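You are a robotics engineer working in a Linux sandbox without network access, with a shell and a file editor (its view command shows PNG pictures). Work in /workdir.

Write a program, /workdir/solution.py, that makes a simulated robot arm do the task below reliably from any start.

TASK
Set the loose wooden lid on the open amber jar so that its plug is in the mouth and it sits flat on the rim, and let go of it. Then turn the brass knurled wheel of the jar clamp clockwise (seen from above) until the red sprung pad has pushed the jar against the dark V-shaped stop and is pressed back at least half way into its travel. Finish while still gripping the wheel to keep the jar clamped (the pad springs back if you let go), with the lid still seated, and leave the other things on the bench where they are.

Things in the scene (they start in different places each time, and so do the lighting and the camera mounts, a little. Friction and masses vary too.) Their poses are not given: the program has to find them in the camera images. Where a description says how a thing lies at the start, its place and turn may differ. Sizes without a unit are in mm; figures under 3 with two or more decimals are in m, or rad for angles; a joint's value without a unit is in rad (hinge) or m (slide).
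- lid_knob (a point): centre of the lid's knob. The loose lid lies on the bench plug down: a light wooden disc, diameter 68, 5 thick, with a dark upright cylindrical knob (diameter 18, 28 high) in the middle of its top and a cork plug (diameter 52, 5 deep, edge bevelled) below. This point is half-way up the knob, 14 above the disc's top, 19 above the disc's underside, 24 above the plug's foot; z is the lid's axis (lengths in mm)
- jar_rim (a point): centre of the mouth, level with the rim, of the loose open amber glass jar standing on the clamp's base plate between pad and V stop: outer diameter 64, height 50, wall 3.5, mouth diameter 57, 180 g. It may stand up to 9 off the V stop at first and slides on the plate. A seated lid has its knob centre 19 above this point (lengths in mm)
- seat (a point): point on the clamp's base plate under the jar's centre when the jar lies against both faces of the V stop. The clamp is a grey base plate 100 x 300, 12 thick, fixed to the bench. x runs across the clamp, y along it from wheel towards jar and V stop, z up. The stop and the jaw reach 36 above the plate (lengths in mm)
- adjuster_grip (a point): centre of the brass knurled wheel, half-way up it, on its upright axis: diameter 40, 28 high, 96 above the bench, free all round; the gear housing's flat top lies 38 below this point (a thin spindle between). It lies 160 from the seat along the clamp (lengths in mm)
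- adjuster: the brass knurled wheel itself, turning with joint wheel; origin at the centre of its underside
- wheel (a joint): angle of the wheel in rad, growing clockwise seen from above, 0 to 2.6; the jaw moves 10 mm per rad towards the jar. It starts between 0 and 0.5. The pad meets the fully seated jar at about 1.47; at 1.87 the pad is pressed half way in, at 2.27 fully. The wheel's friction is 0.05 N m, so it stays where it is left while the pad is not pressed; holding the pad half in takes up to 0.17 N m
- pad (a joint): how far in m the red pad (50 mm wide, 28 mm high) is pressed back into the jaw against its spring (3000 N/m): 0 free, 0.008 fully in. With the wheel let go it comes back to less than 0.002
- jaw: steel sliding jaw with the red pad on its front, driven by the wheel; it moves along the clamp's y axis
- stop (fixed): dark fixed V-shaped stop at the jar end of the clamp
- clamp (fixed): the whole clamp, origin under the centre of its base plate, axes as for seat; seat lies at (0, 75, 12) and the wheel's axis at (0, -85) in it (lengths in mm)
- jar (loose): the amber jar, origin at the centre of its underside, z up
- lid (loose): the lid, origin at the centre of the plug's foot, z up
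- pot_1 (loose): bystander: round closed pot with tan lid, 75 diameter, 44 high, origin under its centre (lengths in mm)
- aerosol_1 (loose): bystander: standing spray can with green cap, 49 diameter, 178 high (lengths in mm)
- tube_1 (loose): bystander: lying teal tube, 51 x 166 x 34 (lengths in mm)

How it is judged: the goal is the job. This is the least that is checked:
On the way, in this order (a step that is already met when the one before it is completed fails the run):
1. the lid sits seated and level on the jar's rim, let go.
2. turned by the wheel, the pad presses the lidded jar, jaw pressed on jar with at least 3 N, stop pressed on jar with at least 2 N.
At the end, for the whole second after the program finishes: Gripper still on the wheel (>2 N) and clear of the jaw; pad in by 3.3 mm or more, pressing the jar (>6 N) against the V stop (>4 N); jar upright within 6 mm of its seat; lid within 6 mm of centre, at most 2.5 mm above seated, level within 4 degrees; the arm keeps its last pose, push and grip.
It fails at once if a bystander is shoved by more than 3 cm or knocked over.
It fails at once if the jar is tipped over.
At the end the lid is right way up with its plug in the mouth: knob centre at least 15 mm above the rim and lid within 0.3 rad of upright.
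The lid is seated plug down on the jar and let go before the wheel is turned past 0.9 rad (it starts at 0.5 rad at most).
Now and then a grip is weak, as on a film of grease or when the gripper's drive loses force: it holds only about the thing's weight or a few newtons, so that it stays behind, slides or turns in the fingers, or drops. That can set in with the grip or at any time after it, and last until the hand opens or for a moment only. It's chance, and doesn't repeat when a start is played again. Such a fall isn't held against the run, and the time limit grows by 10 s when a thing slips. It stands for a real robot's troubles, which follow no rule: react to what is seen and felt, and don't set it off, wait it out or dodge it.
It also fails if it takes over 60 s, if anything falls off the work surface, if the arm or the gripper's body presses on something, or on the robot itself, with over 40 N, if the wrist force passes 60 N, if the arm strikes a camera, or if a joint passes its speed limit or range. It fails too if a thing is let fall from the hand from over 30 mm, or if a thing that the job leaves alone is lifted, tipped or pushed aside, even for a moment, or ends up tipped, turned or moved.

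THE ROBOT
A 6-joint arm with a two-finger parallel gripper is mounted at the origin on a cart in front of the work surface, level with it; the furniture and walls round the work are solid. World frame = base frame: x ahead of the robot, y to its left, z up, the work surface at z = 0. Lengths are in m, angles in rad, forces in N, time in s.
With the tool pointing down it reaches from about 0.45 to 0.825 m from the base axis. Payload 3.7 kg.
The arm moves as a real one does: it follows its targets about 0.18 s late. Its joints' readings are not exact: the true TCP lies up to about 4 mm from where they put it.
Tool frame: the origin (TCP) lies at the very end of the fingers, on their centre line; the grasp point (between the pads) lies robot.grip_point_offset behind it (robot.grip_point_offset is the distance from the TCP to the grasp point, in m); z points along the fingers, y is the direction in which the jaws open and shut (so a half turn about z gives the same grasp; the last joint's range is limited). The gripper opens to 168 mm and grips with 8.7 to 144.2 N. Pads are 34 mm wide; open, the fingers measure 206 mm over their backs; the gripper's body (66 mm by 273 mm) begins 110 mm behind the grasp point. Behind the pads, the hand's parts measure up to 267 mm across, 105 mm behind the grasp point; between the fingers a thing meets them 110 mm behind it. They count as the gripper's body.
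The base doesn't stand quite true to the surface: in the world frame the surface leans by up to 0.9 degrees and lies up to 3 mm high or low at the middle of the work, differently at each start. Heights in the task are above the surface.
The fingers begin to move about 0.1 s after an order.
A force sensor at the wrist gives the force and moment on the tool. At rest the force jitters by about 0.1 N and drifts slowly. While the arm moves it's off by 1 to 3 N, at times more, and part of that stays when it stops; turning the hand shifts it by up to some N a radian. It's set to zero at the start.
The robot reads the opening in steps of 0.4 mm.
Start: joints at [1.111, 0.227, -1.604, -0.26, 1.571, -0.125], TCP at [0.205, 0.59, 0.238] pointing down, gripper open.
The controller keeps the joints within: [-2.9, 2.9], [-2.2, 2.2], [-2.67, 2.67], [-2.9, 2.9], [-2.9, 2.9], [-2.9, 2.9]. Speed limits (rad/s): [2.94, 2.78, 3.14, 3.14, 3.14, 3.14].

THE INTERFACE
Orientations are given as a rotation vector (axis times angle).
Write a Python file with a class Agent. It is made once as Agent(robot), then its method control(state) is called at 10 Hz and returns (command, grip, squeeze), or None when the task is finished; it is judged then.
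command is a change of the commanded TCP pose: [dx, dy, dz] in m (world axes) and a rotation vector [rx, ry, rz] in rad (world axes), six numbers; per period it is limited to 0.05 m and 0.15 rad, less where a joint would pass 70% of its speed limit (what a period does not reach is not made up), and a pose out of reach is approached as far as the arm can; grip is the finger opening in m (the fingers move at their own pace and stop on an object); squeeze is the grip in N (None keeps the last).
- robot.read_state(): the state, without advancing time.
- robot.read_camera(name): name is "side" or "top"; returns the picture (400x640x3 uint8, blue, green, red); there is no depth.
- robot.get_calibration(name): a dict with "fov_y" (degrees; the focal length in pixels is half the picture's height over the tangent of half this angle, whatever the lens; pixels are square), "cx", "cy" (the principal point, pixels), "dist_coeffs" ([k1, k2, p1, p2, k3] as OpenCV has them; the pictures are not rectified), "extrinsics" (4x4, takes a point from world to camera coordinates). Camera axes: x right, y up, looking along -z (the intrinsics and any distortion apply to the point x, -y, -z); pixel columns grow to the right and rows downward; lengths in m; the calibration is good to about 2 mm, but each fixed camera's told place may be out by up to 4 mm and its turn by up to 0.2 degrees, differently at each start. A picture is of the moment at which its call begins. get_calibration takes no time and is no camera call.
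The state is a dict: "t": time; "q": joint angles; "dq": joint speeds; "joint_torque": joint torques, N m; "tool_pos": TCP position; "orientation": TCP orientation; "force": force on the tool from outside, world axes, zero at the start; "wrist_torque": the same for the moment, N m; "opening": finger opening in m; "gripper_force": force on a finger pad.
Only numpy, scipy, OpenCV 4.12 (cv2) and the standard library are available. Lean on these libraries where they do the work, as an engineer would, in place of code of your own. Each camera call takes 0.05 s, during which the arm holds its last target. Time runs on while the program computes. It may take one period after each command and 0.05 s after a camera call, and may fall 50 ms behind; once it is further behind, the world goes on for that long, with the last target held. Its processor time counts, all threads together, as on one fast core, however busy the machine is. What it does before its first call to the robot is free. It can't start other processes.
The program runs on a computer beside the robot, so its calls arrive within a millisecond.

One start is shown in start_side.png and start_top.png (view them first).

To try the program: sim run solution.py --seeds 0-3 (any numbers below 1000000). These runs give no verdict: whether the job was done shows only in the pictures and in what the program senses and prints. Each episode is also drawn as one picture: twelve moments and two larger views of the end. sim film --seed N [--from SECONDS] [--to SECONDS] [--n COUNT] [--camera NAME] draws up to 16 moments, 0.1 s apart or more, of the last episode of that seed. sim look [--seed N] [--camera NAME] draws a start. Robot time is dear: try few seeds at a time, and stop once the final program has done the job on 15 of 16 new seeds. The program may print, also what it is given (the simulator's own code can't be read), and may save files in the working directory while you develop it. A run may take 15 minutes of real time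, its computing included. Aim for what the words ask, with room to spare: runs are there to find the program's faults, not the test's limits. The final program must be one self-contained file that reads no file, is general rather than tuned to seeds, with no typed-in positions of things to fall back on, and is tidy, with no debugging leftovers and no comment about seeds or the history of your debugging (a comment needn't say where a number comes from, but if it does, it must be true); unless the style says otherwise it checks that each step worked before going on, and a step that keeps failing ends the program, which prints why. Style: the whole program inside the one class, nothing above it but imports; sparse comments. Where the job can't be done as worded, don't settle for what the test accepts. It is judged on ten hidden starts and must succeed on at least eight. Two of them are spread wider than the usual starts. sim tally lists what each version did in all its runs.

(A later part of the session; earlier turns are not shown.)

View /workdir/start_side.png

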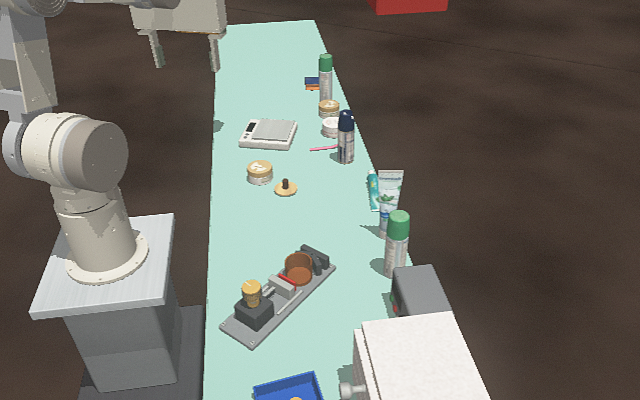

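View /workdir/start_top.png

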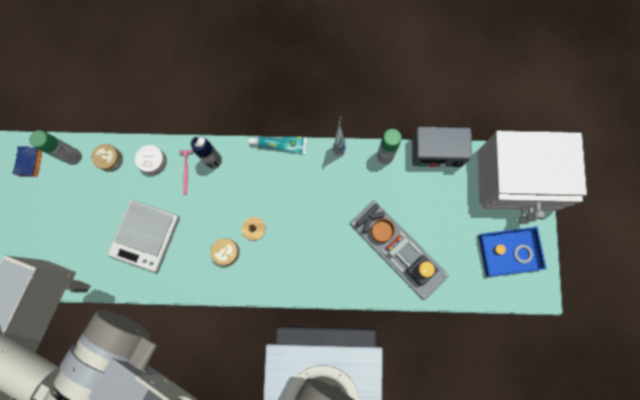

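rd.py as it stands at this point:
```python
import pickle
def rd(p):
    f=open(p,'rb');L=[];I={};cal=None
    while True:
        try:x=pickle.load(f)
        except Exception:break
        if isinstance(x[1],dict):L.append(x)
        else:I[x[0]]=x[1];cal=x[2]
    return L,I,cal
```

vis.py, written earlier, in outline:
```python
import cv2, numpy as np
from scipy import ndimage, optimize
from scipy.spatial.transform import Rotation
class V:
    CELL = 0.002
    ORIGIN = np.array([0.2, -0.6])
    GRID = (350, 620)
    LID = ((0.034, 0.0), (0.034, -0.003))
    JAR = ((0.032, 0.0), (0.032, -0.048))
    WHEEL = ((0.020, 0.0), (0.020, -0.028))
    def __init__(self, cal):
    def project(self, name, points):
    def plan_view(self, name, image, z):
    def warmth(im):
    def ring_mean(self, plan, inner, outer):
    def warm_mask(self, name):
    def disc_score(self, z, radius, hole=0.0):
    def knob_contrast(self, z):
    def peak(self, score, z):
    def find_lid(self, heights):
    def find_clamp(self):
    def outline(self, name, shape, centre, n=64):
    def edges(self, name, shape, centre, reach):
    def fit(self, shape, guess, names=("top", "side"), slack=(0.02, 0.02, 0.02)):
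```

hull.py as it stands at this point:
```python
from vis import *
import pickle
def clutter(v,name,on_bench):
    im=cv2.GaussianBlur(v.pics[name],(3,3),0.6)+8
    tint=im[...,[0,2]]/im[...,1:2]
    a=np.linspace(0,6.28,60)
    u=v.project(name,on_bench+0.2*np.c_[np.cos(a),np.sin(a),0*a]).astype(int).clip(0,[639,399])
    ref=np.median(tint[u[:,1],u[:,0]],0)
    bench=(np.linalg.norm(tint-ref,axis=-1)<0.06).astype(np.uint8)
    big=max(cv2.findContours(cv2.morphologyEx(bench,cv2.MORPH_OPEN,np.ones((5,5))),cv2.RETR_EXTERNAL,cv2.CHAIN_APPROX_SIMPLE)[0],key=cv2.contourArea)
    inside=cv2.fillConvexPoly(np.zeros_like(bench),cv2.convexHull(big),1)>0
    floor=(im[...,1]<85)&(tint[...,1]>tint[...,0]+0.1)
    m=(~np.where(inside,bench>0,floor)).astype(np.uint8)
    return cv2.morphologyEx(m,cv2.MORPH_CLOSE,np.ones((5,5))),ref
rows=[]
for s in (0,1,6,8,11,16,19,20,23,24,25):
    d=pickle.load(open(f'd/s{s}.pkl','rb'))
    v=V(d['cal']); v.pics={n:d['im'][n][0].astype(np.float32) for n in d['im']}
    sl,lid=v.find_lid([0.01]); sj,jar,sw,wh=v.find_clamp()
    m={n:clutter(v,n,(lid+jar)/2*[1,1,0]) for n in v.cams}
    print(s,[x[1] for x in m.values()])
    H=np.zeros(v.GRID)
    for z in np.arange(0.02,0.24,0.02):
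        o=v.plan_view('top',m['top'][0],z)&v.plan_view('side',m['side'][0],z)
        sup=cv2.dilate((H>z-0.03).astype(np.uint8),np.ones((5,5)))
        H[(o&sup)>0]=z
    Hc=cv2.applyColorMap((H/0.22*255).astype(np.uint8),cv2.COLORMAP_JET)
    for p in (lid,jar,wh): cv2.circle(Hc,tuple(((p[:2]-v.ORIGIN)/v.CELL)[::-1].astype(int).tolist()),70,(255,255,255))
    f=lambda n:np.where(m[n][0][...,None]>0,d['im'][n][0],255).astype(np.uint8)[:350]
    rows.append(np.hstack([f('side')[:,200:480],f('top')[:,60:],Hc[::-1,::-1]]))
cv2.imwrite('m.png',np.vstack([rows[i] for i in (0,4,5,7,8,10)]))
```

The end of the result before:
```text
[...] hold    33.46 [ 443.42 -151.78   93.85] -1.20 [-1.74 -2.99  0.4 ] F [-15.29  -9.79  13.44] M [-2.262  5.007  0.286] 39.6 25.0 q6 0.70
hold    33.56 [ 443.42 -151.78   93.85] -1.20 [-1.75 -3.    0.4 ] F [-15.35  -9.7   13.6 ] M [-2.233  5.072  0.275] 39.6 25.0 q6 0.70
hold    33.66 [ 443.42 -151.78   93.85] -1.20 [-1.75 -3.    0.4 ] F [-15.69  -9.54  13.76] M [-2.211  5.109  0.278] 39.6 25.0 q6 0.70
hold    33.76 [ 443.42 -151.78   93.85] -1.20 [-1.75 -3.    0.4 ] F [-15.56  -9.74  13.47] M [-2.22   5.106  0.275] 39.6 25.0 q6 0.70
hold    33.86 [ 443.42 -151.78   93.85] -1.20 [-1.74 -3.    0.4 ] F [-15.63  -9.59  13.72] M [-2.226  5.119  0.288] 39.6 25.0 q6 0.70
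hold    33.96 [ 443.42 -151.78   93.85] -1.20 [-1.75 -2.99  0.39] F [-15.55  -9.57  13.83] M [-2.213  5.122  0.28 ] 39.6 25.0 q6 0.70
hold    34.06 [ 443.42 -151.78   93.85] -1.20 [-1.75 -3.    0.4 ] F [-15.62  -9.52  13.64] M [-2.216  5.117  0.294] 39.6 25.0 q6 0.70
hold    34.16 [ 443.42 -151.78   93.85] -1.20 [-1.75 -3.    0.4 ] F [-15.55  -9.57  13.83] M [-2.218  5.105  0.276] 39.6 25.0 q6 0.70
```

```bash
cd /workdir; python3 - <<'E'
from rd import *
from vis import *
L,I,cal=rd('d/exp1.log');v=V(cal)
T=[];S=[]
for k in ('open','closed','y0','y0.5','y1.0','y1.6','touch','seat','above','end'):
    im,st=I[k];p=st['tool_pos'] if k!='above' else np.array([.453,0,.08])
    u=v.project('side',p)[0].astype(int)-[32,36]
    S.append(cv2.resize(im['side'][u[1]:u[1]+64,u[0]:u[0]+64],None,fx=6,fy=6,interpolation=cv2.INTER_NEAREST))
    u=v.project('top',p)[0].astype(int)-[64,64]
    T.append(cv2.resize(im['top'][u[1]:u[1]+128,u[0]:u[0]+128],None,fx=3,fy=3,interpolation=cv2.INTER_NEAREST))
cv2.imwrite('m.png',np.vstack([np.hstack(S[:5]),np.hstack(T[:5]),np.hstack(S[5:]),np.hstack(T[5:])]))
E
```

View /workdir/m.png

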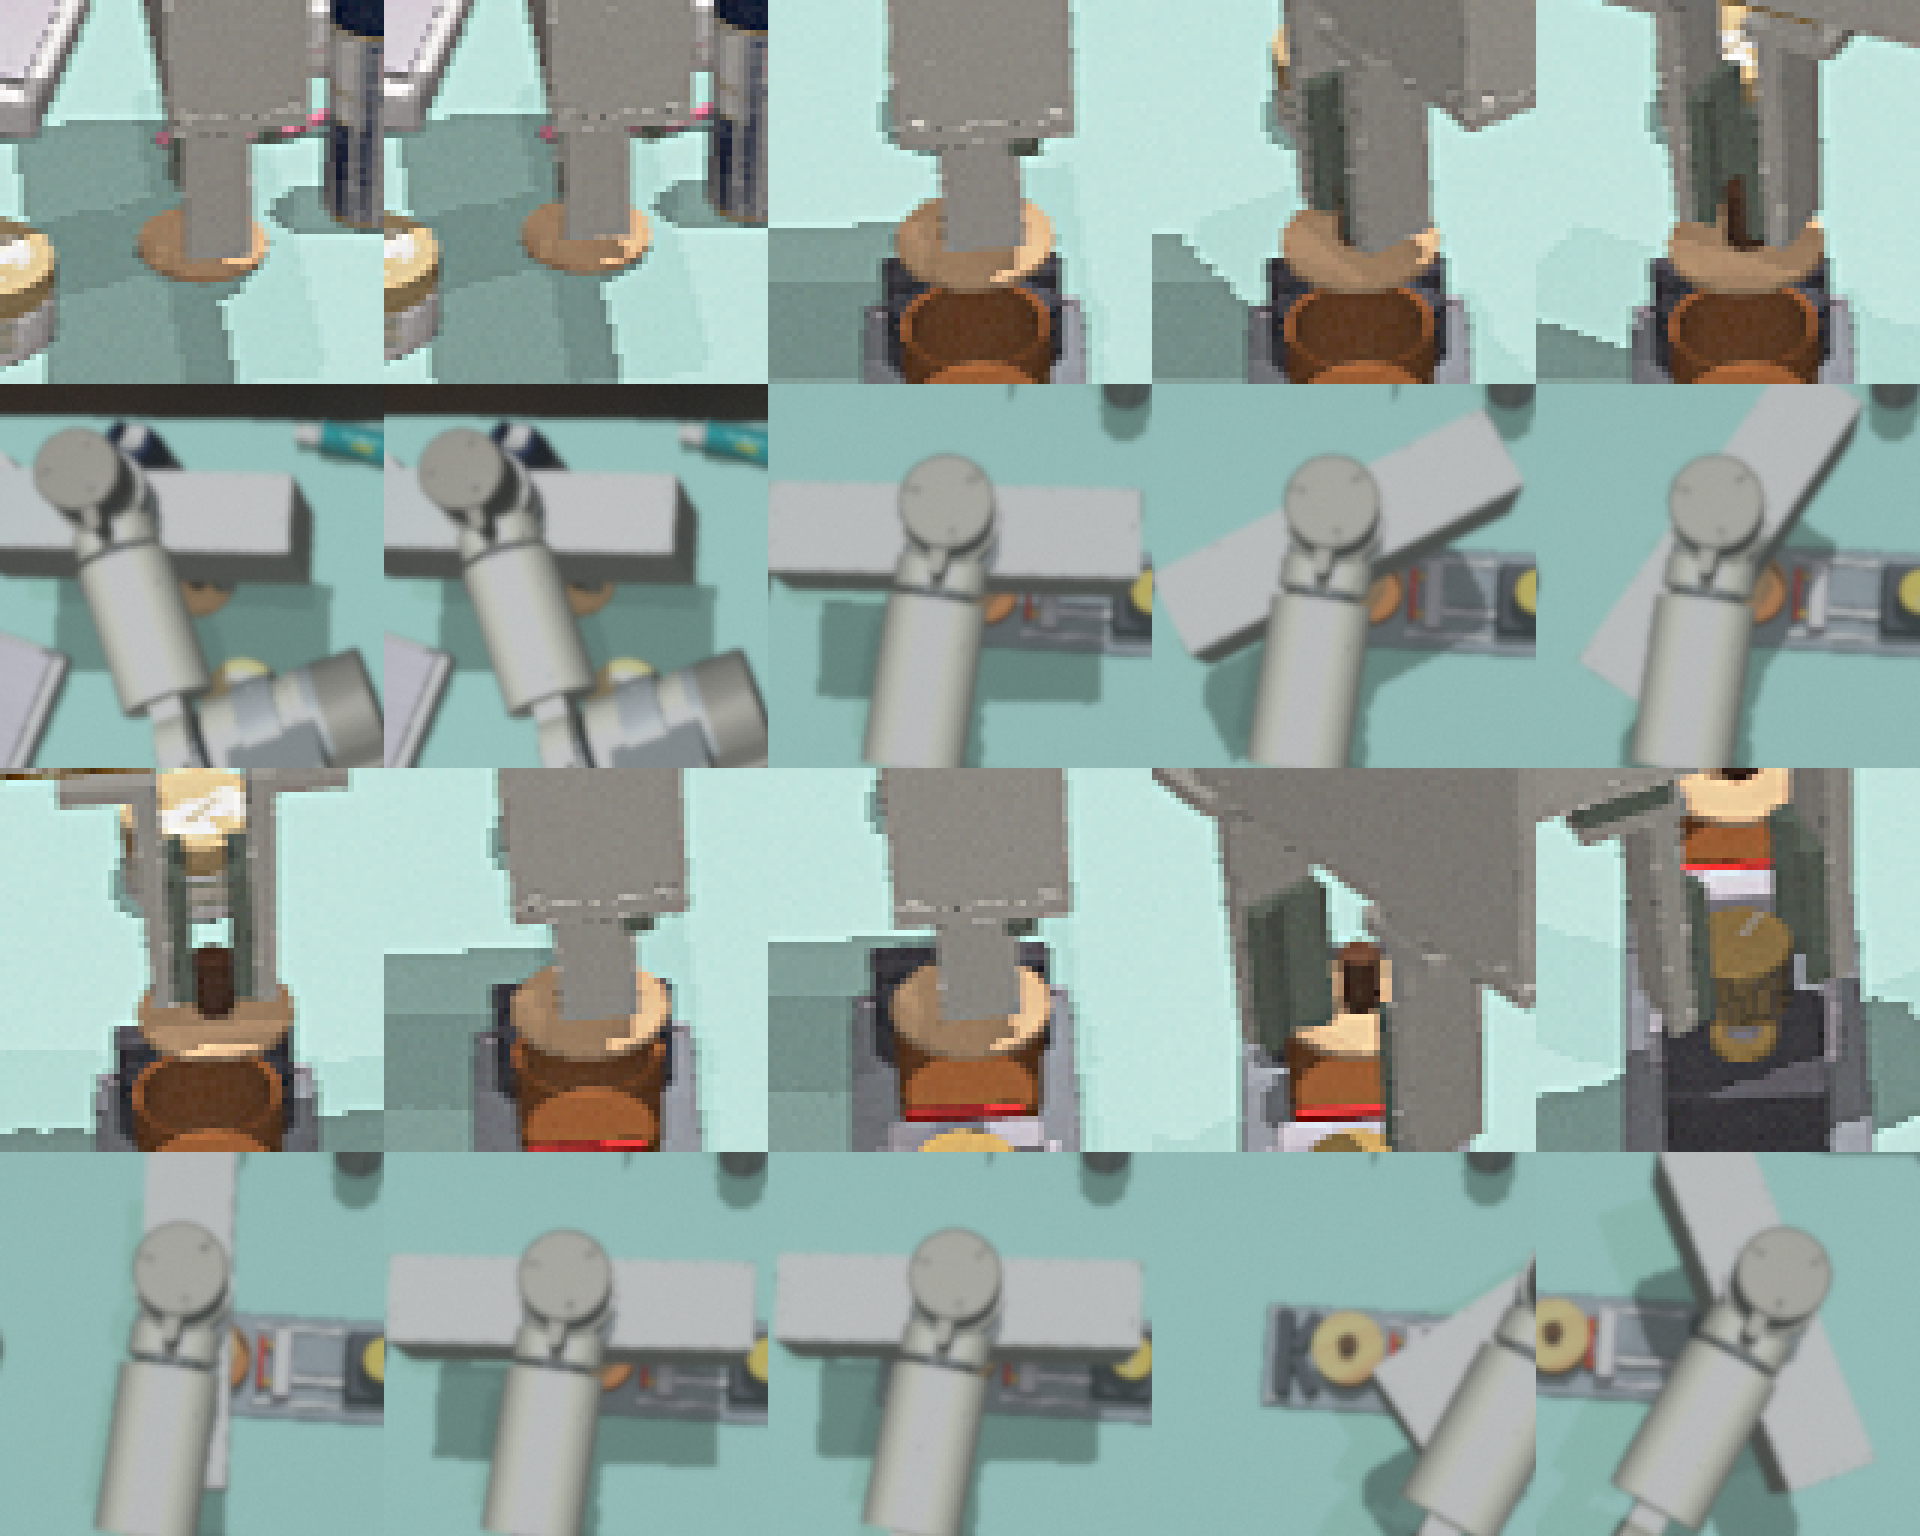

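```bash
cd /workdir; cat > solution.py <<'E'
import cv2
import numpy as np
from scipy import ndimage, optimize
from scipy.spatial.transform import Rotation


class Agent:
    """Seats the lid on the jar, then turns the clamp's wheel and holds it.

    The steps are generators that yield one command per control period.
    A hand pose is [x, y, z, yaw, lean about x, lean about y].
    """

    # Plan views of the bench: rows along x, columns along y.
    CELL = 0.002
    ORIGIN = np.array([0.2, -0.6])
    GRID = (350, 620)

    # Outlines as (radius, height) circles, from the centre of the thing's top.
    LID = ((0.034, 0.0), (0.034, -0.003))
    JAR = ((0.032, 0.0),)
    WHEEL = ((0.020, 0.0),)
    LID_HEIGHT, RIM_HEIGHT, WHEEL_HEIGHT = 0.010, 0.062, 0.110
    PLUG = 0.005

    TRAVEL_Z = 0.24
    KNOB_GAP = 0.013      # fingertips above the lid's disc
    WHEEL_BITE = 0.017    # fingertips below the wheel's top
    WHEEL_WIDTH = 0.0396  # opening read when both fingers are on the wheel
    STROKE = 2.35
    PAD_RATE = 0.3        # N m per rad of the wheel while the pad gives way
    CLAMP_TORQUE = 0.24   # friction and the pad about 6 mm in
    HOLD_TORQUE = 0.20

    def __init__(self, robot):
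        self.robot = robot
        self.grip, self.squeeze = 0.05, 20.0
        self.steps = self.job()

    def control(self, state):
        self.state = state
        try:
            return next(self.steps), self.grip, self.squeeze
        except StopIteration:
            print("Done: lid seated, jar clamped.")
        except RuntimeError as why:
            print(f"Stopped: {why}")
        return None

    # The job

    def job(self):
        across = Rotation.from_rotvec(self.state["orientation"]).apply([1, 0, 0])
        self.pose = np.r_[self.state["tool_pos"], np.arctan2(across[1], across[0]), 0, 0]
        self.home = self.pose.copy()
        self.cams = {name: self.camera_model(name) for name in ("top", "side")}
        self.survey()
        yield from self.fit_lid()
        yield from self.clamp_jar()

    def fit_lid(self):
        for attempt in range(4):
            felt, over_jar = False, False
            if (yield from self.pick_lid()) and (yield from self.carry_lid()):
                over_jar = True
                felt = yield from self.insert_lid(recheck_jar=attempt > 0)
            yield from self.let_go()
            yield from self.find_lid_again([self.jar] if over_jar else [self.jar, self.lid])
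            if self.lid_is_seated(felt):
                return
            print("The lid is not seated; taking it again.")
        raise RuntimeError("the lid could not be seated")

    def pick_lid(self):
        lean = Rotation.from_rotvec([*self.lid_lean, 0])
        axis = lean.apply([0, 0, 1])
        spot = self.lid + self.KNOB_GAP * axis
        grasp = self.clearest([np.r_[spot, yaw, self.lid_lean] for yaw in self.yaws()], (0.017, 0.044))
        self.grip, self.squeeze = 0.05, 20.0
        yield from self.move([*spot[:2], self.TRAVEL_Z, grasp[3], 0, 0])
        if self.lid_lean.any():
            yield from self.move(grasp + np.r_[0.04 * axis, 0, 0, 0], speed=0.25)
        yield from self.move(grasp, speed=0.25)
        yield from self.settle()
        yield from self.close_fingers()
        return self.holds_knob()

    def carry_lid(self):
        """Takes the lid to a place beside the jar where the side camera sees it well."""
        spot = self.jar + [0, 0, self.PLUG + self.KNOB_GAP]
        yaw = self.clearest([np.r_[spot, yaw, 0, 0] for yaw in self.yaws()], (0, 0))[3]
        goal = np.r_[self.viewing_spot(yaw), yaw, 0, 0]
        track = self.path(self.pose, goal, np.linspace(0, 1, 40))
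        wide = ndimage.maximum_filter(self.heights, int(0.09 / self.CELL))
        tall = self.lookup(wide, track).max() > 0.13
        z = self.TRAVEL_Z if tall else max(goal[2], self.pose[2] + 0.03)
        for pose, speed in (([*self.pose[:2], z, *self.pose[3:]], 0.2),
                            ([*goal[:2], z, *goal[3:]], 0.3), (goal, 0.25)):
            yield from self.move(pose, speed, only_while=self.holds_knob)
        yield from self.settle(4)
        return self.holds_knob()

    def insert_lid(self, recheck_jar):
        """Returns whether the plug was felt to go into the mouth.

        The side camera gives the line on which the held lid lies; touching the
        plug down on the rim gives its height, and so its place on that line.
        """
        self.look("side")
        tcp = self.state["tool_pos"].copy()
        seen = self.sight_held_lid(tcp - [0, 0, self.KNOB_GAP])
        if recheck_jar:
            jar = self.sight("side", self.JAR, self.jar, need=24)
            if jar is not None:
                self.jar = self.on_ray("side", jar, self.jar[2])
        on_rim = self.jar[2] + self.LID_HEIGHT

        def centred(gap):
            if seen is None:
                return self.jar[:2]
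            return self.jar[:2] + (tcp - self.on_ray("side", seen, tcp[2] - gap))[:2]

        aside = self.unit(tcp[:2] - self.jar[:2])
        spot = centred(self.KNOB_GAP) + 0.018 * aside
        for z in (self.pose[2], on_rim + self.KNOB_GAP + 0.008):
            yield from self.move([*spot, z, *self.pose[3:]], 0.15, only_while=self.holds_knob)
        rim_z = yield from self.touch_down(on_rim + self.KNOB_GAP - 0.010)
        if rim_z is None:
            return False
        centre = centred(rim_z - on_rim)
        away = self.unit(self.jar[:2] - self.cams["side"]["eye"][:2])
        for shift in (0 * away, away, -away, away[::-1] * [1, -1], away[::-1] * [-1, 1]):
            for spot in (self.pose[:2], centre + 0.004 * shift):
                yield from self.move([*spot, rim_z + 0.003, *self.pose[3:]], 0.1, only_while=self.holds_knob)
            z = yield from self.touch_down(rim_z - self.PLUG - 0.004)
            if z is None:
                return False
            if rim_z - z > 0.7 * self.PLUG:
                return rim_z - z < 1.3 * self.PLUG
        return False

    def let_go(self):
        self.grip = 0.05
        yield from self.wait(5)
        yield from self.move([*self.pose[:2], self.TRAVEL_Z, *self.pose[3:]], 0.3)

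    def find_lid_again(self, places):
        """Swings the arm clear of the places and looks for the lid at any height."""
        past = max(self.bearing(p) for p in places) + 0.55
        for bearing in (min(past, self.bearing(self.home)), self.bearing(self.home), self.bearing(self.wheel) - 0.5):
            yield from self.move([0.55 * np.cos(bearing), 0.55 * np.sin(bearing), self.TRAVEL_Z, self.pose[3], 0, 0])
            yield from self.wait(2)
            self.look("top", "side")
            if self.locate_lid(self.jar[2] + np.array([0.005, -0.015, -0.035, -0.052])):
                return
        raise RuntimeError("the lid is out of sight or no longer knob up")

    def lid_is_seated(self, felt):
        off = self.lid - self.jar - [0, 0, self.PLUG]
        across, above = (0.0065, 0.0035) if felt else (0.003, 0.0015)
        return np.linalg.norm(off[:2]) < across and abs(off[2]) < above and not self.lid_lean.any()

    def clamp_jar(self):
        spot = self.wheel - [0, 0, self.WHEEL_BITE]
        start = self.stroke_start(spot)
        cross = start - np.pi / 2
        self.grip = 0.08
        yield from self.move([*spot[:2], self.TRAVEL_Z, cross, 0, 0])
        yield from self.move([*spot, cross, 0, 0], 0.25)
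        _, zero_cross = yield from self.grip_wheel()
        for _ in range(5):
            self.grip = 0.06
            yield from self.wait(4)
            yield from self.move([*self.pose[:3], start, 0, 0])
            force, zero = yield from self.grip_wheel()
            # The torque reading's zero shifts as the hand turns.
            if (yield from self.turn_wheel(force, zero, (zero_cross - zero) / (np.pi / 2))):
                return
            print("The wheel slipped; taking a new grip.")
        raise RuntimeError("the wheel could not be turned to the clamping torque")

    def grip_wheel(self):
        """Grips lightly and centres the hand along the jaws; returns the free hand's readings."""
        yield from self.settle()
        force, torque = yield from self.mean_wrench(3)
        self.squeeze = 9.0
        yield from self.close_fingers()
        jaws = self.orientation(self.pose).apply([0, 1, 0])
        for _ in range(4):
            gap = self.state["opening"] - self.WHEEL_WIDTH
            if not -0.003 < gap < 0.035:
                raise RuntimeError("the wheel is not between the fingers")
            push = (self.state["force"] - force) @ jaws
            shift = (self.state["tool_pos"] - self.pose[:3]) @ jaws + np.sign(push) * max(gap, 0) / 2
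            if gap < 0.0008 and abs(shift) < 0.0007:
                break
            yield from self.move(self.pose + np.r_[shift * jaws, 0, 0, 0])
            yield from self.wait(4)
        if self.state["opening"] > self.WHEEL_WIDTH + 0.002:
            raise RuntimeError("the hand could not be centred on the wheel")
        return force, torque

    def turn_wheel(self, force, zero, drift):
        """Turns clockwise to the clamping torque; returns whether that torque then holds."""
        self.squeeze = 40.0
        yield from self.wait(2)
        start, joint = self.pose[3], self.state["q"][5]
        torques, resting = [], 0
        for _ in range(100):
            turned, ordered = self.state["q"][5] - joint, start - self.pose[3]
            torques.append(self.state["wrist_torque"][2] - zero - drift * turned)
            torque = np.mean(torques[-2:])
            if self.state["gripper_force"] < self.squeeze / 3 and len(torques) > 3:
                return False
            wanted = (self.CLAMP_TORQUE - torque) / self.PAD_RATE - (ordered - turned)
            step = min(0.3 * wanted, 0.08, self.STROKE - ordered) if wanted > 0.04 else 0.0
            resting = resting + 1 if step < 0.005 else 0
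            if resting >= 8:
                return min(torques[-4:]) > self.HOLD_TORQUE
            give = 8e-6 * (self.state["force"] - force)
            yield self.command(self.pose + np.r_[give, -step, 0, 0])
        return False

    # Motion and touch

    @staticmethod
    def unit(vector):
        return vector / np.linalg.norm(vector)

    @staticmethod
    def bearing(point):
        return np.arctan2(point[1], point[0])

    @staticmethod
    def orientation(pose):
        return Rotation.from_rotvec([pose[4], pose[5], 0]) * Rotation.from_euler("xz", [np.pi, pose[3]])

    def path(self, start, goal, shares):
        """Poses from start to goal, going round the base rather than past it."""
        a, b = (np.r_[np.hypot(*p[:2]), self.bearing(p), p[2:]] for p in (start, goal))
        poses = a + np.outer(shares, b - a)
        poses[:, :2] = poses[:, :1] * np.c_[np.cos(poses[:, 1]), np.sin(poses[:, 1])]
        return poses

    def command(self, pose):
        turn = self.orientation(pose) * self.orientation(self.pose).inv()
        change = np.r_[pose[:3] - self.pose[:3], turn.as_rotvec()]
        self.pose = pose
        return change

    def move(self, goal, speed=0.4, only_while=lambda: True):
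        goal = np.array(goal, float)
        change = goal - self.pose
        if np.abs(change).max() < 1e-5:
            return
        seconds = 1.5 * max(np.linalg.norm(change[:3]) / speed, np.linalg.norm(change[3:]) / 1.3)
        seconds = max(seconds, 2 * np.sqrt(np.linalg.norm(change[:3])))
        t = np.linspace(0, 1, int(seconds * 10) + 2)[1:]
        for pose in self.path(self.pose, goal, t * t * (3 - 2 * t)):
            if not only_while():
                return
            yield self.command(pose)

    def wait(self, periods):
        for _ in range(periods):
            yield np.zeros(6)

    def settle(self, periods=3):
        yield from self.wait(periods)
        for _ in range(15):
            if np.linalg.norm(self.state["tool_pos"] - self.pose[:3]) < 0.003 and np.abs(self.state["dq"]).max() < 0.04:
                return
            yield from self.wait(1)
        raise RuntimeError("the arm did not reach its target")

    def mean_wrench(self, periods):
        readings = []
        for _ in range(periods):
            yield from self.wait(1)
            readings.append(np.r_[self.state["force"], self.state["wrist_torque"][2]])
        mean = np.mean(readings, axis=0)
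        return mean[:3], mean[3]

    def close_fingers(self):
        self.grip = 0.0
        yield from self.wait(3)
        for _ in range(15):
            before = self.state["opening"]
            yield from self.wait(1)
            if before - self.state["opening"] < 0.0006:
                return

    def holds_knob(self):
        return 0.013 < self.state["opening"] < 0.024

    def touch_down(self, lowest):
        """Lowers the held lid until it meets something; returns the TCP's height there, or None."""
        yield from self.wait(2)
        force, _ = yield from self.mean_wrench(2)
        while self.holds_knob() and self.pose[2] > lowest - 0.002:
            if self.state["force"][2] - force[2] > 2.5:
                z = self.state["tool_pos"][2]
                yield self.command(np.r_[self.pose[:2], z - 0.0005, self.pose[3:]])
                return z
            yield self.command(self.pose - [0, 0, 0.0006, 0, 0, 0])
        return None

    # Keeping clear of the other things

    @staticmethod
    def yaws():
        return np.linspace(-1.5, 1.5, 31)

    def lookup(self, plan, points):
        cells = (points[:, :2] - self.ORIGIN) / self.CELL
        return ndimage.map_coordinates(plan, cells.T, order=0)

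    def crowding(self, pose, tip, tip_behind=0.0):
        """How far things crowd the hand's body and a box of half sizes tip at the fingertips."""
        total = 0.0
        for half, behind in (((0.033, 0.137), 0.105 + self.robot.grip_point_offset), (tip, tip_behind)):
            if half[0]:
                xy = np.mgrid[-0.075:0.076:0.005, -0.18:0.181:0.005].reshape(2, -1).T
                outside = np.linalg.norm(np.maximum(np.abs(xy) - half, 0), axis=1)
                points = pose[:3] + self.orientation(pose).apply(np.c_[xy, np.full(len(xy), -behind)])
                total += np.exp(-outside / 0.008) @ (self.lookup(self.heights, points) > points[:, 2])
        return total

    def clearest(self, poses, tip):
        """Among equally clear poses, jaws along y hide the least of the lid from the side camera."""
        return min(poses, key=lambda pose: self.crowding(pose, tip) + abs(pose[3]))

    def stroke_start(self, spot):
        yaws = self.bearing(spot) + np.arange(-2.4, 2.45, 0.1)
        crowding = np.array([self.crowding(np.r_[spot, yaw, 0, 0], (0, 0)) for yaw in yaws])
        cost = np.convolve(crowding, np.ones(22), "valid") + np.abs(yaws[21:] - np.pi / 2 - self.pose[3])
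        return yaws[21:][cost.argmin()]

    def viewing_spot(self, yaw):
        def cost(spot):
            pixels = self.outline("side", ((0.042, 0.0),), spot - [0, 0, self.KNOB_GAP])[1]
            return (ndimage.map_coordinates(self.backdrop, pixels.T[::-1], order=0).mean()
                    + self.crowding(np.r_[spot, yaw, 0, 0], (0.034, 0.034), -0.02)
                    + 2 * np.linalg.norm(spot - self.pose[:3]) + 30 * max(0.45 - np.hypot(*spot[:2]), 0))

        angles = np.arange(16) * np.pi / 8
        return min((self.jar + [0.07 * np.cos(a), 0.07 * np.sin(a), 0.047] for a in angles), key=cost)

    def clutter(self, name):
        """Mask of what is neither bench nor floor."""
        picture = cv2.GaussianBlur(self.pictures[name], (3, 3), 0.6) + 8
        tint = picture[..., [0, 2]] / picture[..., 1:2]
        ring = self.outline(name, ((0.15, 0.0),), (self.lid + self.jar) / 2 * [1, 1, 0])[1]
        ring = ring.astype(int).clip(0, np.array(picture.shape[1::-1]) - 1)
        bench = np.linalg.norm(tint - np.median(tint[ring[:, 1], ring[:, 0]], axis=0), axis=-1) < 0.06
        solid = cv2.morphologyEx(np.uint8(bench), cv2.MORPH_OPEN, np.ones((5, 5)))
        border = max(cv2.findContours(solid, cv2.RETR_EXTERNAL, cv2.CHAIN_APPROX_SIMPLE)[0], key=cv2.contourArea)
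        inside = cv2.fillConvexPoly(np.zeros_like(solid), cv2.convexHull(border), 1) > 0
        floor = (picture[..., 1] < 100) & (tint[..., 1] > tint[..., 0] + 0.1)
        return cv2.morphologyEx(np.uint8(~np.where(inside, bench, floor)), cv2.MORPH_CLOSE, np.ones((5, 5)))

    def height_map(self, masks):
        """Upper bound on the heights of things, carved from both cameras' silhouettes."""
        cells = self.cells()
        along = self.unit((self.jar - self.wheel)[:2])
        local = (cells - self.wheel[:2]) @ np.array([along[::-1] * [1, -1], along]).T
        limit = np.full(self.GRID, np.inf)
        limit[(np.abs(local - [0, 0.085]) < [0.065, 0.165]).all(axis=-1)] = self.RIM_HEIGHT
        limit[np.linalg.norm(local, axis=-1) < 0.025] = self.WHEEL_HEIGHT
        limit[np.linalg.norm(cells - self.lid[:2], axis=-1) < 0.045] = 0
        heights = np.zeros(self.GRID)
        filled = np.ones(self.GRID, np.uint8)
        for z in np.arange(0.015, 0.22, 0.02):
            filled = cv2.dilate(filled, np.ones((3, 3))) & (limit > z)
            for name, mask in masks.items():
                filled &= self.plan_view(name, mask, z)
            heights[filled > 0] = z + 0.02
        return np.minimum(heights, limit)

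    # Vision

    def camera_model(self, name):
        told = self.robot.get_calibration(name)
        focal = 200 / np.tan(np.radians(told["fov_y"]) / 2)
        view = np.diag([1.0, -1, -1]) @ np.asarray(told["extrinsics"])[:3]
        return {"K": np.array([[focal, 0, told["cx"]], [0, focal, told["cy"]], [0, 0, 1]]),
                "dist": np.asarray(told["dist_coeffs"], float),
                "R": view[:, :3], "eye": -view[:, :3].T @ view[:, 3]}

    def look(self, *names):
        self.pictures, self.warmth, self.warm = {}, {}, {}
        for name in names:
            self.pictures[name] = self.robot.read_camera(name).astype(np.float32)
            blue, green, red = cv2.split(self.pictures[name])
            # High for wood, amber and brass; low for bench, steel and the red pad.
            self.warmth[name] = np.minimum(red - blue, 2.5 * (green - blue))
            self.warm[name] = np.clip(self.warmth[name] / (red + 30) / 0.12 - 1, 0, 1)

    def project(self, name, points):
        cam = self.cams[name]
        local = (np.reshape(points, (-1, 3)) - cam["eye"]) @ cam["R"].T
        return cv2.projectPoints(local, np.zeros(3), np.zeros(3), cam["K"], cam["dist"])[0][:, 0]

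    def on_ray(self, name, point, z):
        eye = self.cams[name]["eye"]
        return eye + (point - eye) * (z - eye[2]) / (point[2] - eye[2])

    def triangulate(self, seen):
        rays = [self.unit(point - self.cams[name]["eye"]) for name, point in seen.items()]
        across = [np.eye(3) - np.outer(ray, ray) for ray in rays]
        return np.linalg.solve(sum(across), sum(a @ point for a, point in zip(across, seen.values())))

    def cells(self):
        return self.ORIGIN + self.CELL * np.moveaxis(np.indices(self.GRID), 0, -1)

    def plan_view(self, name, picture, z):
        cam = self.cams[name]
        plane = np.c_[[0, self.CELL, 0], [self.CELL, 0, 0], np.r_[self.ORIGIN, z] - cam["eye"]]
        maps = cv2.initUndistortRectifyMap(cam["K"], cam["dist"], None, np.linalg.inv(cam["R"] @ plane),
                                           self.GRID[::-1], cv2.CV_32FC1)
        return cv2.remap(picture, *maps, cv2.INTER_LINEAR)

    def ring_mean(self, plan, inner, outer):
        n = int(outer / self.CELL)
        radius = np.hypot(*np.mgrid[-n:n + 1, -n:n + 1]) * self.CELL
        ring = np.float32((radius >= inner) & (radius <= outer))
        return cv2.filter2D(plan, -1, ring / ring.sum())

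    def disc_score(self, z, radius, hole=0.0):
        """Plan of how well a warm disc at height z fits the current pictures."""
        weights = {name: 2 if name == "top" else 1 for name in self.warm}
        plan = sum(w * self.plan_view(name, self.warm[name], z) for name, w in weights.items()) / sum(weights.values())
        return self.ring_mean(plan, hole, radius - 0.003) - self.ring_mean(plan, radius + 0.003, radius + 0.009)

    def knob_score(self, z):
        red = self.plan_view("top", self.pictures["top"], z + 0.014)[..., 2]
        return np.clip((1 - self.ring_mean(red, 0, 0.007) / (self.ring_mean(red, 0.016, 0.028) + 1)) / 0.3, 0, 1)

    def peak(self, score, z):
        cell = np.unravel_index(score.argmax(), score.shape)
        return score[cell], np.r_[self.ORIGIN + self.CELL * np.array(cell), z]

    def outline(self, name, shape, centre, lean=(0, 0)):
        """Points of a shape's silhouette: in the shape's frame, in pixels, and their outward normals."""
        angles = np.linspace(0, 2 * np.pi, 90, endpoint=False)
        model = np.vstack([np.c_[r * np.cos(angles), r * np.sin(angles), np.full(90, z)] for r, z in shape])
        turn = Rotation.from_rotvec([*lean, 0])
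        pixels = self.project(name, turn.apply(model) + centre)
        hull = cv2.convexHull(np.float32(pixels), returnPoints=False)[:, 0]
        hull = np.r_[hull, hull[0]]
        arc = np.r_[0, np.cumsum(np.linalg.norm(np.diff(pixels[hull], axis=0), axis=1))]
        even = np.linspace(0, arc[-1], 64, endpoint=False)
        model = np.column_stack([np.interp(even, arc, column) for column in model[hull].T])
        pixels = self.project(name, turn.apply(model) + centre)
        tangents = np.roll(pixels, -1, axis=0) - np.roll(pixels, 1, axis=0)
        return model, pixels, tangents[:, ::-1] * [1, -1] / np.linalg.norm(tangents, axis=1, keepdims=True)

    def edges(self, name, shape, centre, lean, reach):
        """The warm-to-cold edges within reach pixels of the silhouette that run along it."""
        model, pixels, normals = self.outline(name, shape, centre, lean)
        along = pixels[:, None] + np.arange(-reach - 2, reach + 2.01, 0.1)[:, None] * normals[:, None]
        profiles = ndimage.map_coordinates(self.warmth[name], [along[..., 1], along[..., 0]], order=1)
        best = ndimage.gaussian_filter1d(profiles, 6, order=1)[:, 20:-20].argmin(axis=1) + 20
        rows = np.arange(len(best))
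        found, inside, outside = along[rows, best], profiles[rows, best - 18], profiles[rows, best + 18]
        slope = np.column_stack([ndimage.map_coordinates(s, found.T[::-1], order=1) for s in self.slopes])
        good = ((inside > 20) & (inside - outside > 20) & (outside < 0.45 * inside)
                & (best > 20) & (best < profiles.shape[1] - 21)
                & (-(slope * normals).sum(axis=1) > 0.8 * np.linalg.norm(slope, axis=1)))
        if shape is not self.LID:
            # On the camera's side the thing's wall, not its top, meets the background.
            towards = self.project(name, [centre, centre - [0, 0, 0.03]])
            good &= normals @ (towards[1] - towards[0]) < 1.5
        return model[good], found[good], normals[good]

    def fit(self, name, shape, guess, lean=(0, 0), free_lean=False):
        """Fits a silhouette across the line of sight; returns centre, lean and the count of agreeing edges."""
        self.slopes = [cv2.Sobel(self.warmth[name], -1, dx, 1 - dx) for dx in (1, 0)]
        across = np.linalg.svd([guess - self.cams[name]["eye"]])[2][1:]
        x = np.r_[0.0, 0.0, lean]

        def misfit(x):
            points = Rotation.from_rotvec([*x[2:], 0]).apply(model) + guess + x[:2] @ across
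            return np.r_[((self.project(name, points) - found) * normals).sum(axis=1),
                         (x[2:] - lean) * (1 if free_lean else 1e4)]

        for reach, scale in ((4.5, 1.0), (2.5, 0.5), (1.5, 0.3)):
            model, found, normals = self.edges(name, shape, guess + x[:2] @ across, x[2:], reach)
            if len(model) < 8:
                return guess, lean, 0
            x = optimize.least_squares(misfit, x, loss="cauchy", f_scale=scale, x_scale="jac").x
        return guess + x[:2] @ across, x[2:], np.sum(np.abs(misfit(x)[:-2]) < 0.7)

    def sight(self, name, shape, guess, need=14):
        centre, _, count = self.fit(name, shape, guess)
        return centre if count >= need else None

    def sight_held_lid(self, guess):
        near = np.linalg.norm(self.cells() - guess[:2], axis=-1) < 0.035
        return self.sight("side", self.LID, self.peak(self.disc_score(guess[2], 0.034, 0.014) * near, guess[2])[1])

    def locate_lid(self, levels):
        score, guess = max((self.peak(self.disc_score(z, 0.034, 0.014) * self.knob_score(z), z) for z in levels),
                           key=lambda found: found[0])
        top = self.sight("top", self.LID, guess, need=20) if score > 0.45 else None
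        if top is None:
            return False
        self.lid, self.lid_lean = top, np.zeros(2)
        starts = [self.on_ray("top", top, guess[2] + dz) for dz in (0, -0.008, 0.008)]
        side, _, count = max((self.fit("side", self.LID, start) for start in starts), key=lambda fit: fit[2])
        leaning, lean, more = self.fit("side", self.LID, side, free_lean=True)
        if np.linalg.norm(lean) > 0.15 and more > max(count + 5, 24):
            side, count, self.lid_lean = leaning, more, lean
        if count >= 14:
            self.lid = self.triangulate({"top": top, "side": side})
        return True

    def locate_clamp(self):
        z = self.RIM_HEIGHT
        _, green, red = cv2.split(self.plan_view("top", self.pictures["top"], z))
        amber = np.clip(self.ring_mean((red - green) / (red + 20), 0, 0.026) / 0.11 - 1, 0, 1)
        open_top = np.clip(2 - 2 * self.knob_score(z), 0, 1)
        jar_score, jar = self.peak(self.disc_score(z, 0.032) * amber * open_top, z)
        beside = np.abs(np.linalg.norm(self.cells() - jar[:2], axis=-1) - 0.156) < 0.02
        wheel_score, wheel = self.peak(self.disc_score(self.WHEEL_HEIGHT, 0.020) * beside, self.WHEEL_HEIGHT)
        seen = {name: self.sight(name, self.JAR, jar) for name in self.cams}
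        if min(jar_score, wheel_score) < 0.35 or seen["top"] is None:
            return False
        self.jar = self.on_ray("top", seen["top"], z)
        if seen["side"] is not None:
            # The bench's height is better known than the cameras' places: shift both to agree on the rim.
            z += 0.2 * (self.triangulate(seen)[2] - z)
            seen = {name: self.on_ray(name, point, z) for name, point in seen.items()}
            self.jar = seen["top"] + (seen["side"] - seen["top"]) * [0.5, 0.25, 0]
            for name, point in seen.items():
                self.cams[name]["eye"] += self.jar - point
        wheel = self.sight("top", self.WHEEL, wheel)
        if wheel is None:
            return False
        self.wheel = self.on_ray("top", wheel, z + self.WHEEL_HEIGHT - self.RIM_HEIGHT)
        return True

    def survey(self):
        for _ in range(3):
            self.look("top", "side")
            if self.locate_clamp() and self.locate_lid([self.LID_HEIGHT]):
                masks = {name: self.clutter(name) for name in self.cams}
                self.heights = self.height_map(masks)
                self.backdrop = 4 * self.warm["side"] + masks["side"]
                return
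        raise RuntimeError("the lid, the jar and the wheel were not all found")
E
cat > off.py <<'E'
import pickle,time,cv2,numpy as np
from solution import Agent
np.set_printoptions(precision=1, suppress=True, linewidth=200)
class R:
    grip_point_offset=0.0115
    def __init__(s,cal,im): s.cal=cal; s.im=im
    def get_calibration(s,n): return s.cal[n]
    def read_camera(s,n): return s.im[n]
def mk(cal,im):
    a=Agent(R(cal,im)); a.cams={n:a.camera_model(n) for n in('top','side')}; a.survey(); return a
if __name__=='__main__':
  tiles=[]
  for s in (0,1,6,8,11,16,19,20,23,24,25):
    d=pickle.load(open(f'd/s{s}.pkl','rb')); t=time.process_time()
    a=mk(d['cal'],{n:i[0] for n,i in d['im'].items()}); t=time.process_time()-t
    g=a.clearest([np.r_[a.lid+[0,0,.013],y,0,0] for y in a.yaws()],(0.017,0.044)); a.pose=g
    j=a.clearest([np.r_[a.jar+[0,0,.018],y,0,0] for y in a.yaws()],(0,0))
    v=a.viewing_spot(j[3]); st=a.stroke_start(a.wheel-[0,0,.017])
    from scipy import ndimage
    tall=a.lookup(ndimage.maximum_filter(a.heights,45),a.path(g,np.r_[v,0,0,0],np.linspace(0,1,40))).max()
    ws=a.triangulate({n:a.sight(n,a.WHEEL,a.wheel) for n in a.cams})
    cnt=[int(a.fit(n,sh,p)[2]) for sh,p in((a.LID,a.lid),(a.JAR,a.jar),(a.WHEEL,a.wheel)) for n in a.cams]
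    print(s,'t%.2f'%t,a.lid*1e3,a.jar*1e3,a.wheel*1e3,'D %.1f'%(np.linalg.norm((a.jar-a.wheel)[:2])*1e3),(ws-a.wheel)*1e3,cnt,np.degrees(a.fit('side',a.LID,a.lid,free_lean=True)[1]),'yaw %.1f(%.1f) %.1f(%.1f) st %.1f tall %.3f'%(g[3],a.crowding(g,(.017,.044)),j[3],a.crowding(j,(0,0)),st,tall))
    H=cv2.applyColorMap((a.heights/0.24*255).astype(np.uint8),cv2.COLORMAP_JET)
    px=lambda p:((p[...,:2]-a.ORIGIN)/a.CELL)[...,::-1].astype(np.int32)
    for p,c in [(g,(255,255,255)),(j,(255,0,255))]+[(np.r_[a.wheel,st-k,0,0],(160,160,160)) for k in(0,1.05,2.1)]:
        cv2.polylines(H,[px(p[:3]+a.orientation(p).apply(np.array([[1,1,0],[1,-1,0],[-1,-1,0],[-1,1,0]])*[.033,.137,0]))],True,c)
    cv2.circle(H,tuple(px(v).tolist()),17,(0,255,0)); tiles.append(H[::-1,::-1][40:320])
  tiles.append(tiles[0]*0)
  cv2.imwrite('m.png',np.vstack([np.hstack(tiles[i:i+3]) for i in range(0,12,3)]))
  from rd import rd
  L,I,cal=rd('d/exp1.log'); a=mk(cal,I['start'][0]); print(a.jar*1e3)
  for k in ('y0','y0.5','y1.0','y1.6','touch','seat'):
    a.robot.im=I[k][0]; a.look('side'); tcp=I[k][1]['tool_pos']; s=a.sight_held_lid(tcp-[0,0,.013]); 
    print(k,None if s is None else ((s-tcp)*1e3,a.fit('side',a.LID,s)[2],(a.on_ray('side',s,tcp[2]-(.085-a.jar[2]-.01))-tcp)*1e3))
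E
OMP_NUM_THREADS=1 python3 off.py
```

View /workdir/m.png

```text
0 t0.86 [606.6 167.1  13. ] [ 559.6 -115.5   62.5] [ 500.3 -262.4  110.5] D 158.4 [ 0.7 -0.4 -1.9] [64, 59, 44, 33, 42, 34] [-0.   0.4] yaw -0.9(0.1) 0.0(0.0) st 0.9 tall 0.062
1 t0.90 [460.9 366.9   7.8] [514.1  -5.   60.6] [ 513.2 -156.9  108.6] D 151.9 [ 0.1 -0.1 -0.5] [64, 58, 52, 34, 47, 33] [0.1 1.3] yaw 1.3(0.3) 0.0(0.0) st 1.4 tall 0.075
6 t0.80 [579.6 306.7  10.2] [452.2   2.2  63.2] [ 445.2 -151.4  111.2] D 153.8 [-0.1 -0.1 -0.4] [64, 59, 58, 33, 53, 34] [0.1 0.8] yaw 0.2(1.0) 0.0(0.0) st 1.8 tall 0.062
8 t0.80 [480.6 302.    8. ] [542.8 -39.2  61.1] [ 562.8 -192.6  109.1] D 154.7 [ 0.5 -0.2 -1. ] [64, 58, 47, 34, 42, 34] [-1.2  0.5] yaw 0.0(0.1) 0.0(0.0) st 0.5 tall 0.115
11 t0.83 [426.3 136.    9.4] [ 494.2 -187.5   62. ] [ 371.  -283.2  110. ] D 155.9 [ 0.1 -0.4 -1.5] [64, 59, 44, 34, 43, 33] [-0.1 -0.7] yaw 0.0(0.0) 0.0(0.0) st 1.5 tall 0.062
16 t0.89 [507.  301.1   8.9] [591.1  56.8  62.2] [622.9 -97.4 110.2] D 157.5 [-0.2  0.   0.7] [64, 58, 45, 34, 42, 33] [-2.   0.6] yaw 0.0(0.1) 0.0(0.0) st 1.8 tall 0.062
19 t0.89 [442.3 296.4   9.2] [601.   91.6  61.5] [562.1 -62.1 109.5] D 158.6 [ 1.  -0.1 -2.5] [64, 59, 43, 33, 45, 33] [ 0.3 -0.5] yaw 0.0(0.0) -0.2(0.0) st 0.9 tall 0.062
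20 t0.88 [519.6 236.7   4. ] [ 488.4 -121.9   62. ] [ 510.3 -274.4  110. ] D 154.1 [0.  0.4 1.6] [64, 58, 46, 34, 42, 34] [-0.3 -0.5] yaw 0.0(0.1) 0.0(0.0) st 0.9 tall 0.062
23 t0.66 [585.6 155.8  10.4] [ 567.3 -120.    63.1] [ 555.1 -275.1  111.1] D 155.5 [0.2 0.2 0.7] [64, 58, 43, 33, 41, 33] [-0.3 -0.2] yaw 0.2(0.1) 0.0(0.0) st 0.7 tall 0.062
24 t0.70 [618.  128.1  10.7] [ 429.5 -122.7   59.2] [ 439.6 -278.8  107.2] D 156.5 [ 0.2 -0.5 -2.1] [64, 58, 56, 34, 44, 33] [-0.   0.4] yaw -0.7(0.3) 0.0(0.0) st 0.8 tall 0.062
25 t0.62 [442.7 161.9  11.5] [ 489.4 -129.    63.4] [ 513.9 -279.1  111.4] D 152.1 [ 0.1 -0.3 -1.3] [64, 58, 44, 34, 42, 34] [-0.3  1.6] yaw 0.0(0.0) 0.0(0.0) st 0.9 tall 0.062
[452.2   2.2  63.2]
y0 (array([  1.6,   0.6, -11.9]), np.int64(36), array([  1.6,   0.4, -11.8]))
y0.5 (array([  1.9,  -3.5, -10.2]), np.int64(28), array([  2. ,  -1.4, -11.8]))
y1.0 (array([ 3.2, -5.2, -9.8]), np.int64(27), array([  3.3,  -2.6, -11.8]))
y1.6 (array([ 4.7, -9.1, -7.2]), np.int64(25), array([  4.9,  -2.9, -11.8]))
touch (array([ -1. , -36.4, -16.8]), np.int64(16), array([ -1.2, -42.7, -11.8]))
seat (array([ -4.1, -31.3, -10.7]), np.int64(16), array([ -4.1, -29.9, -11.8]))
```

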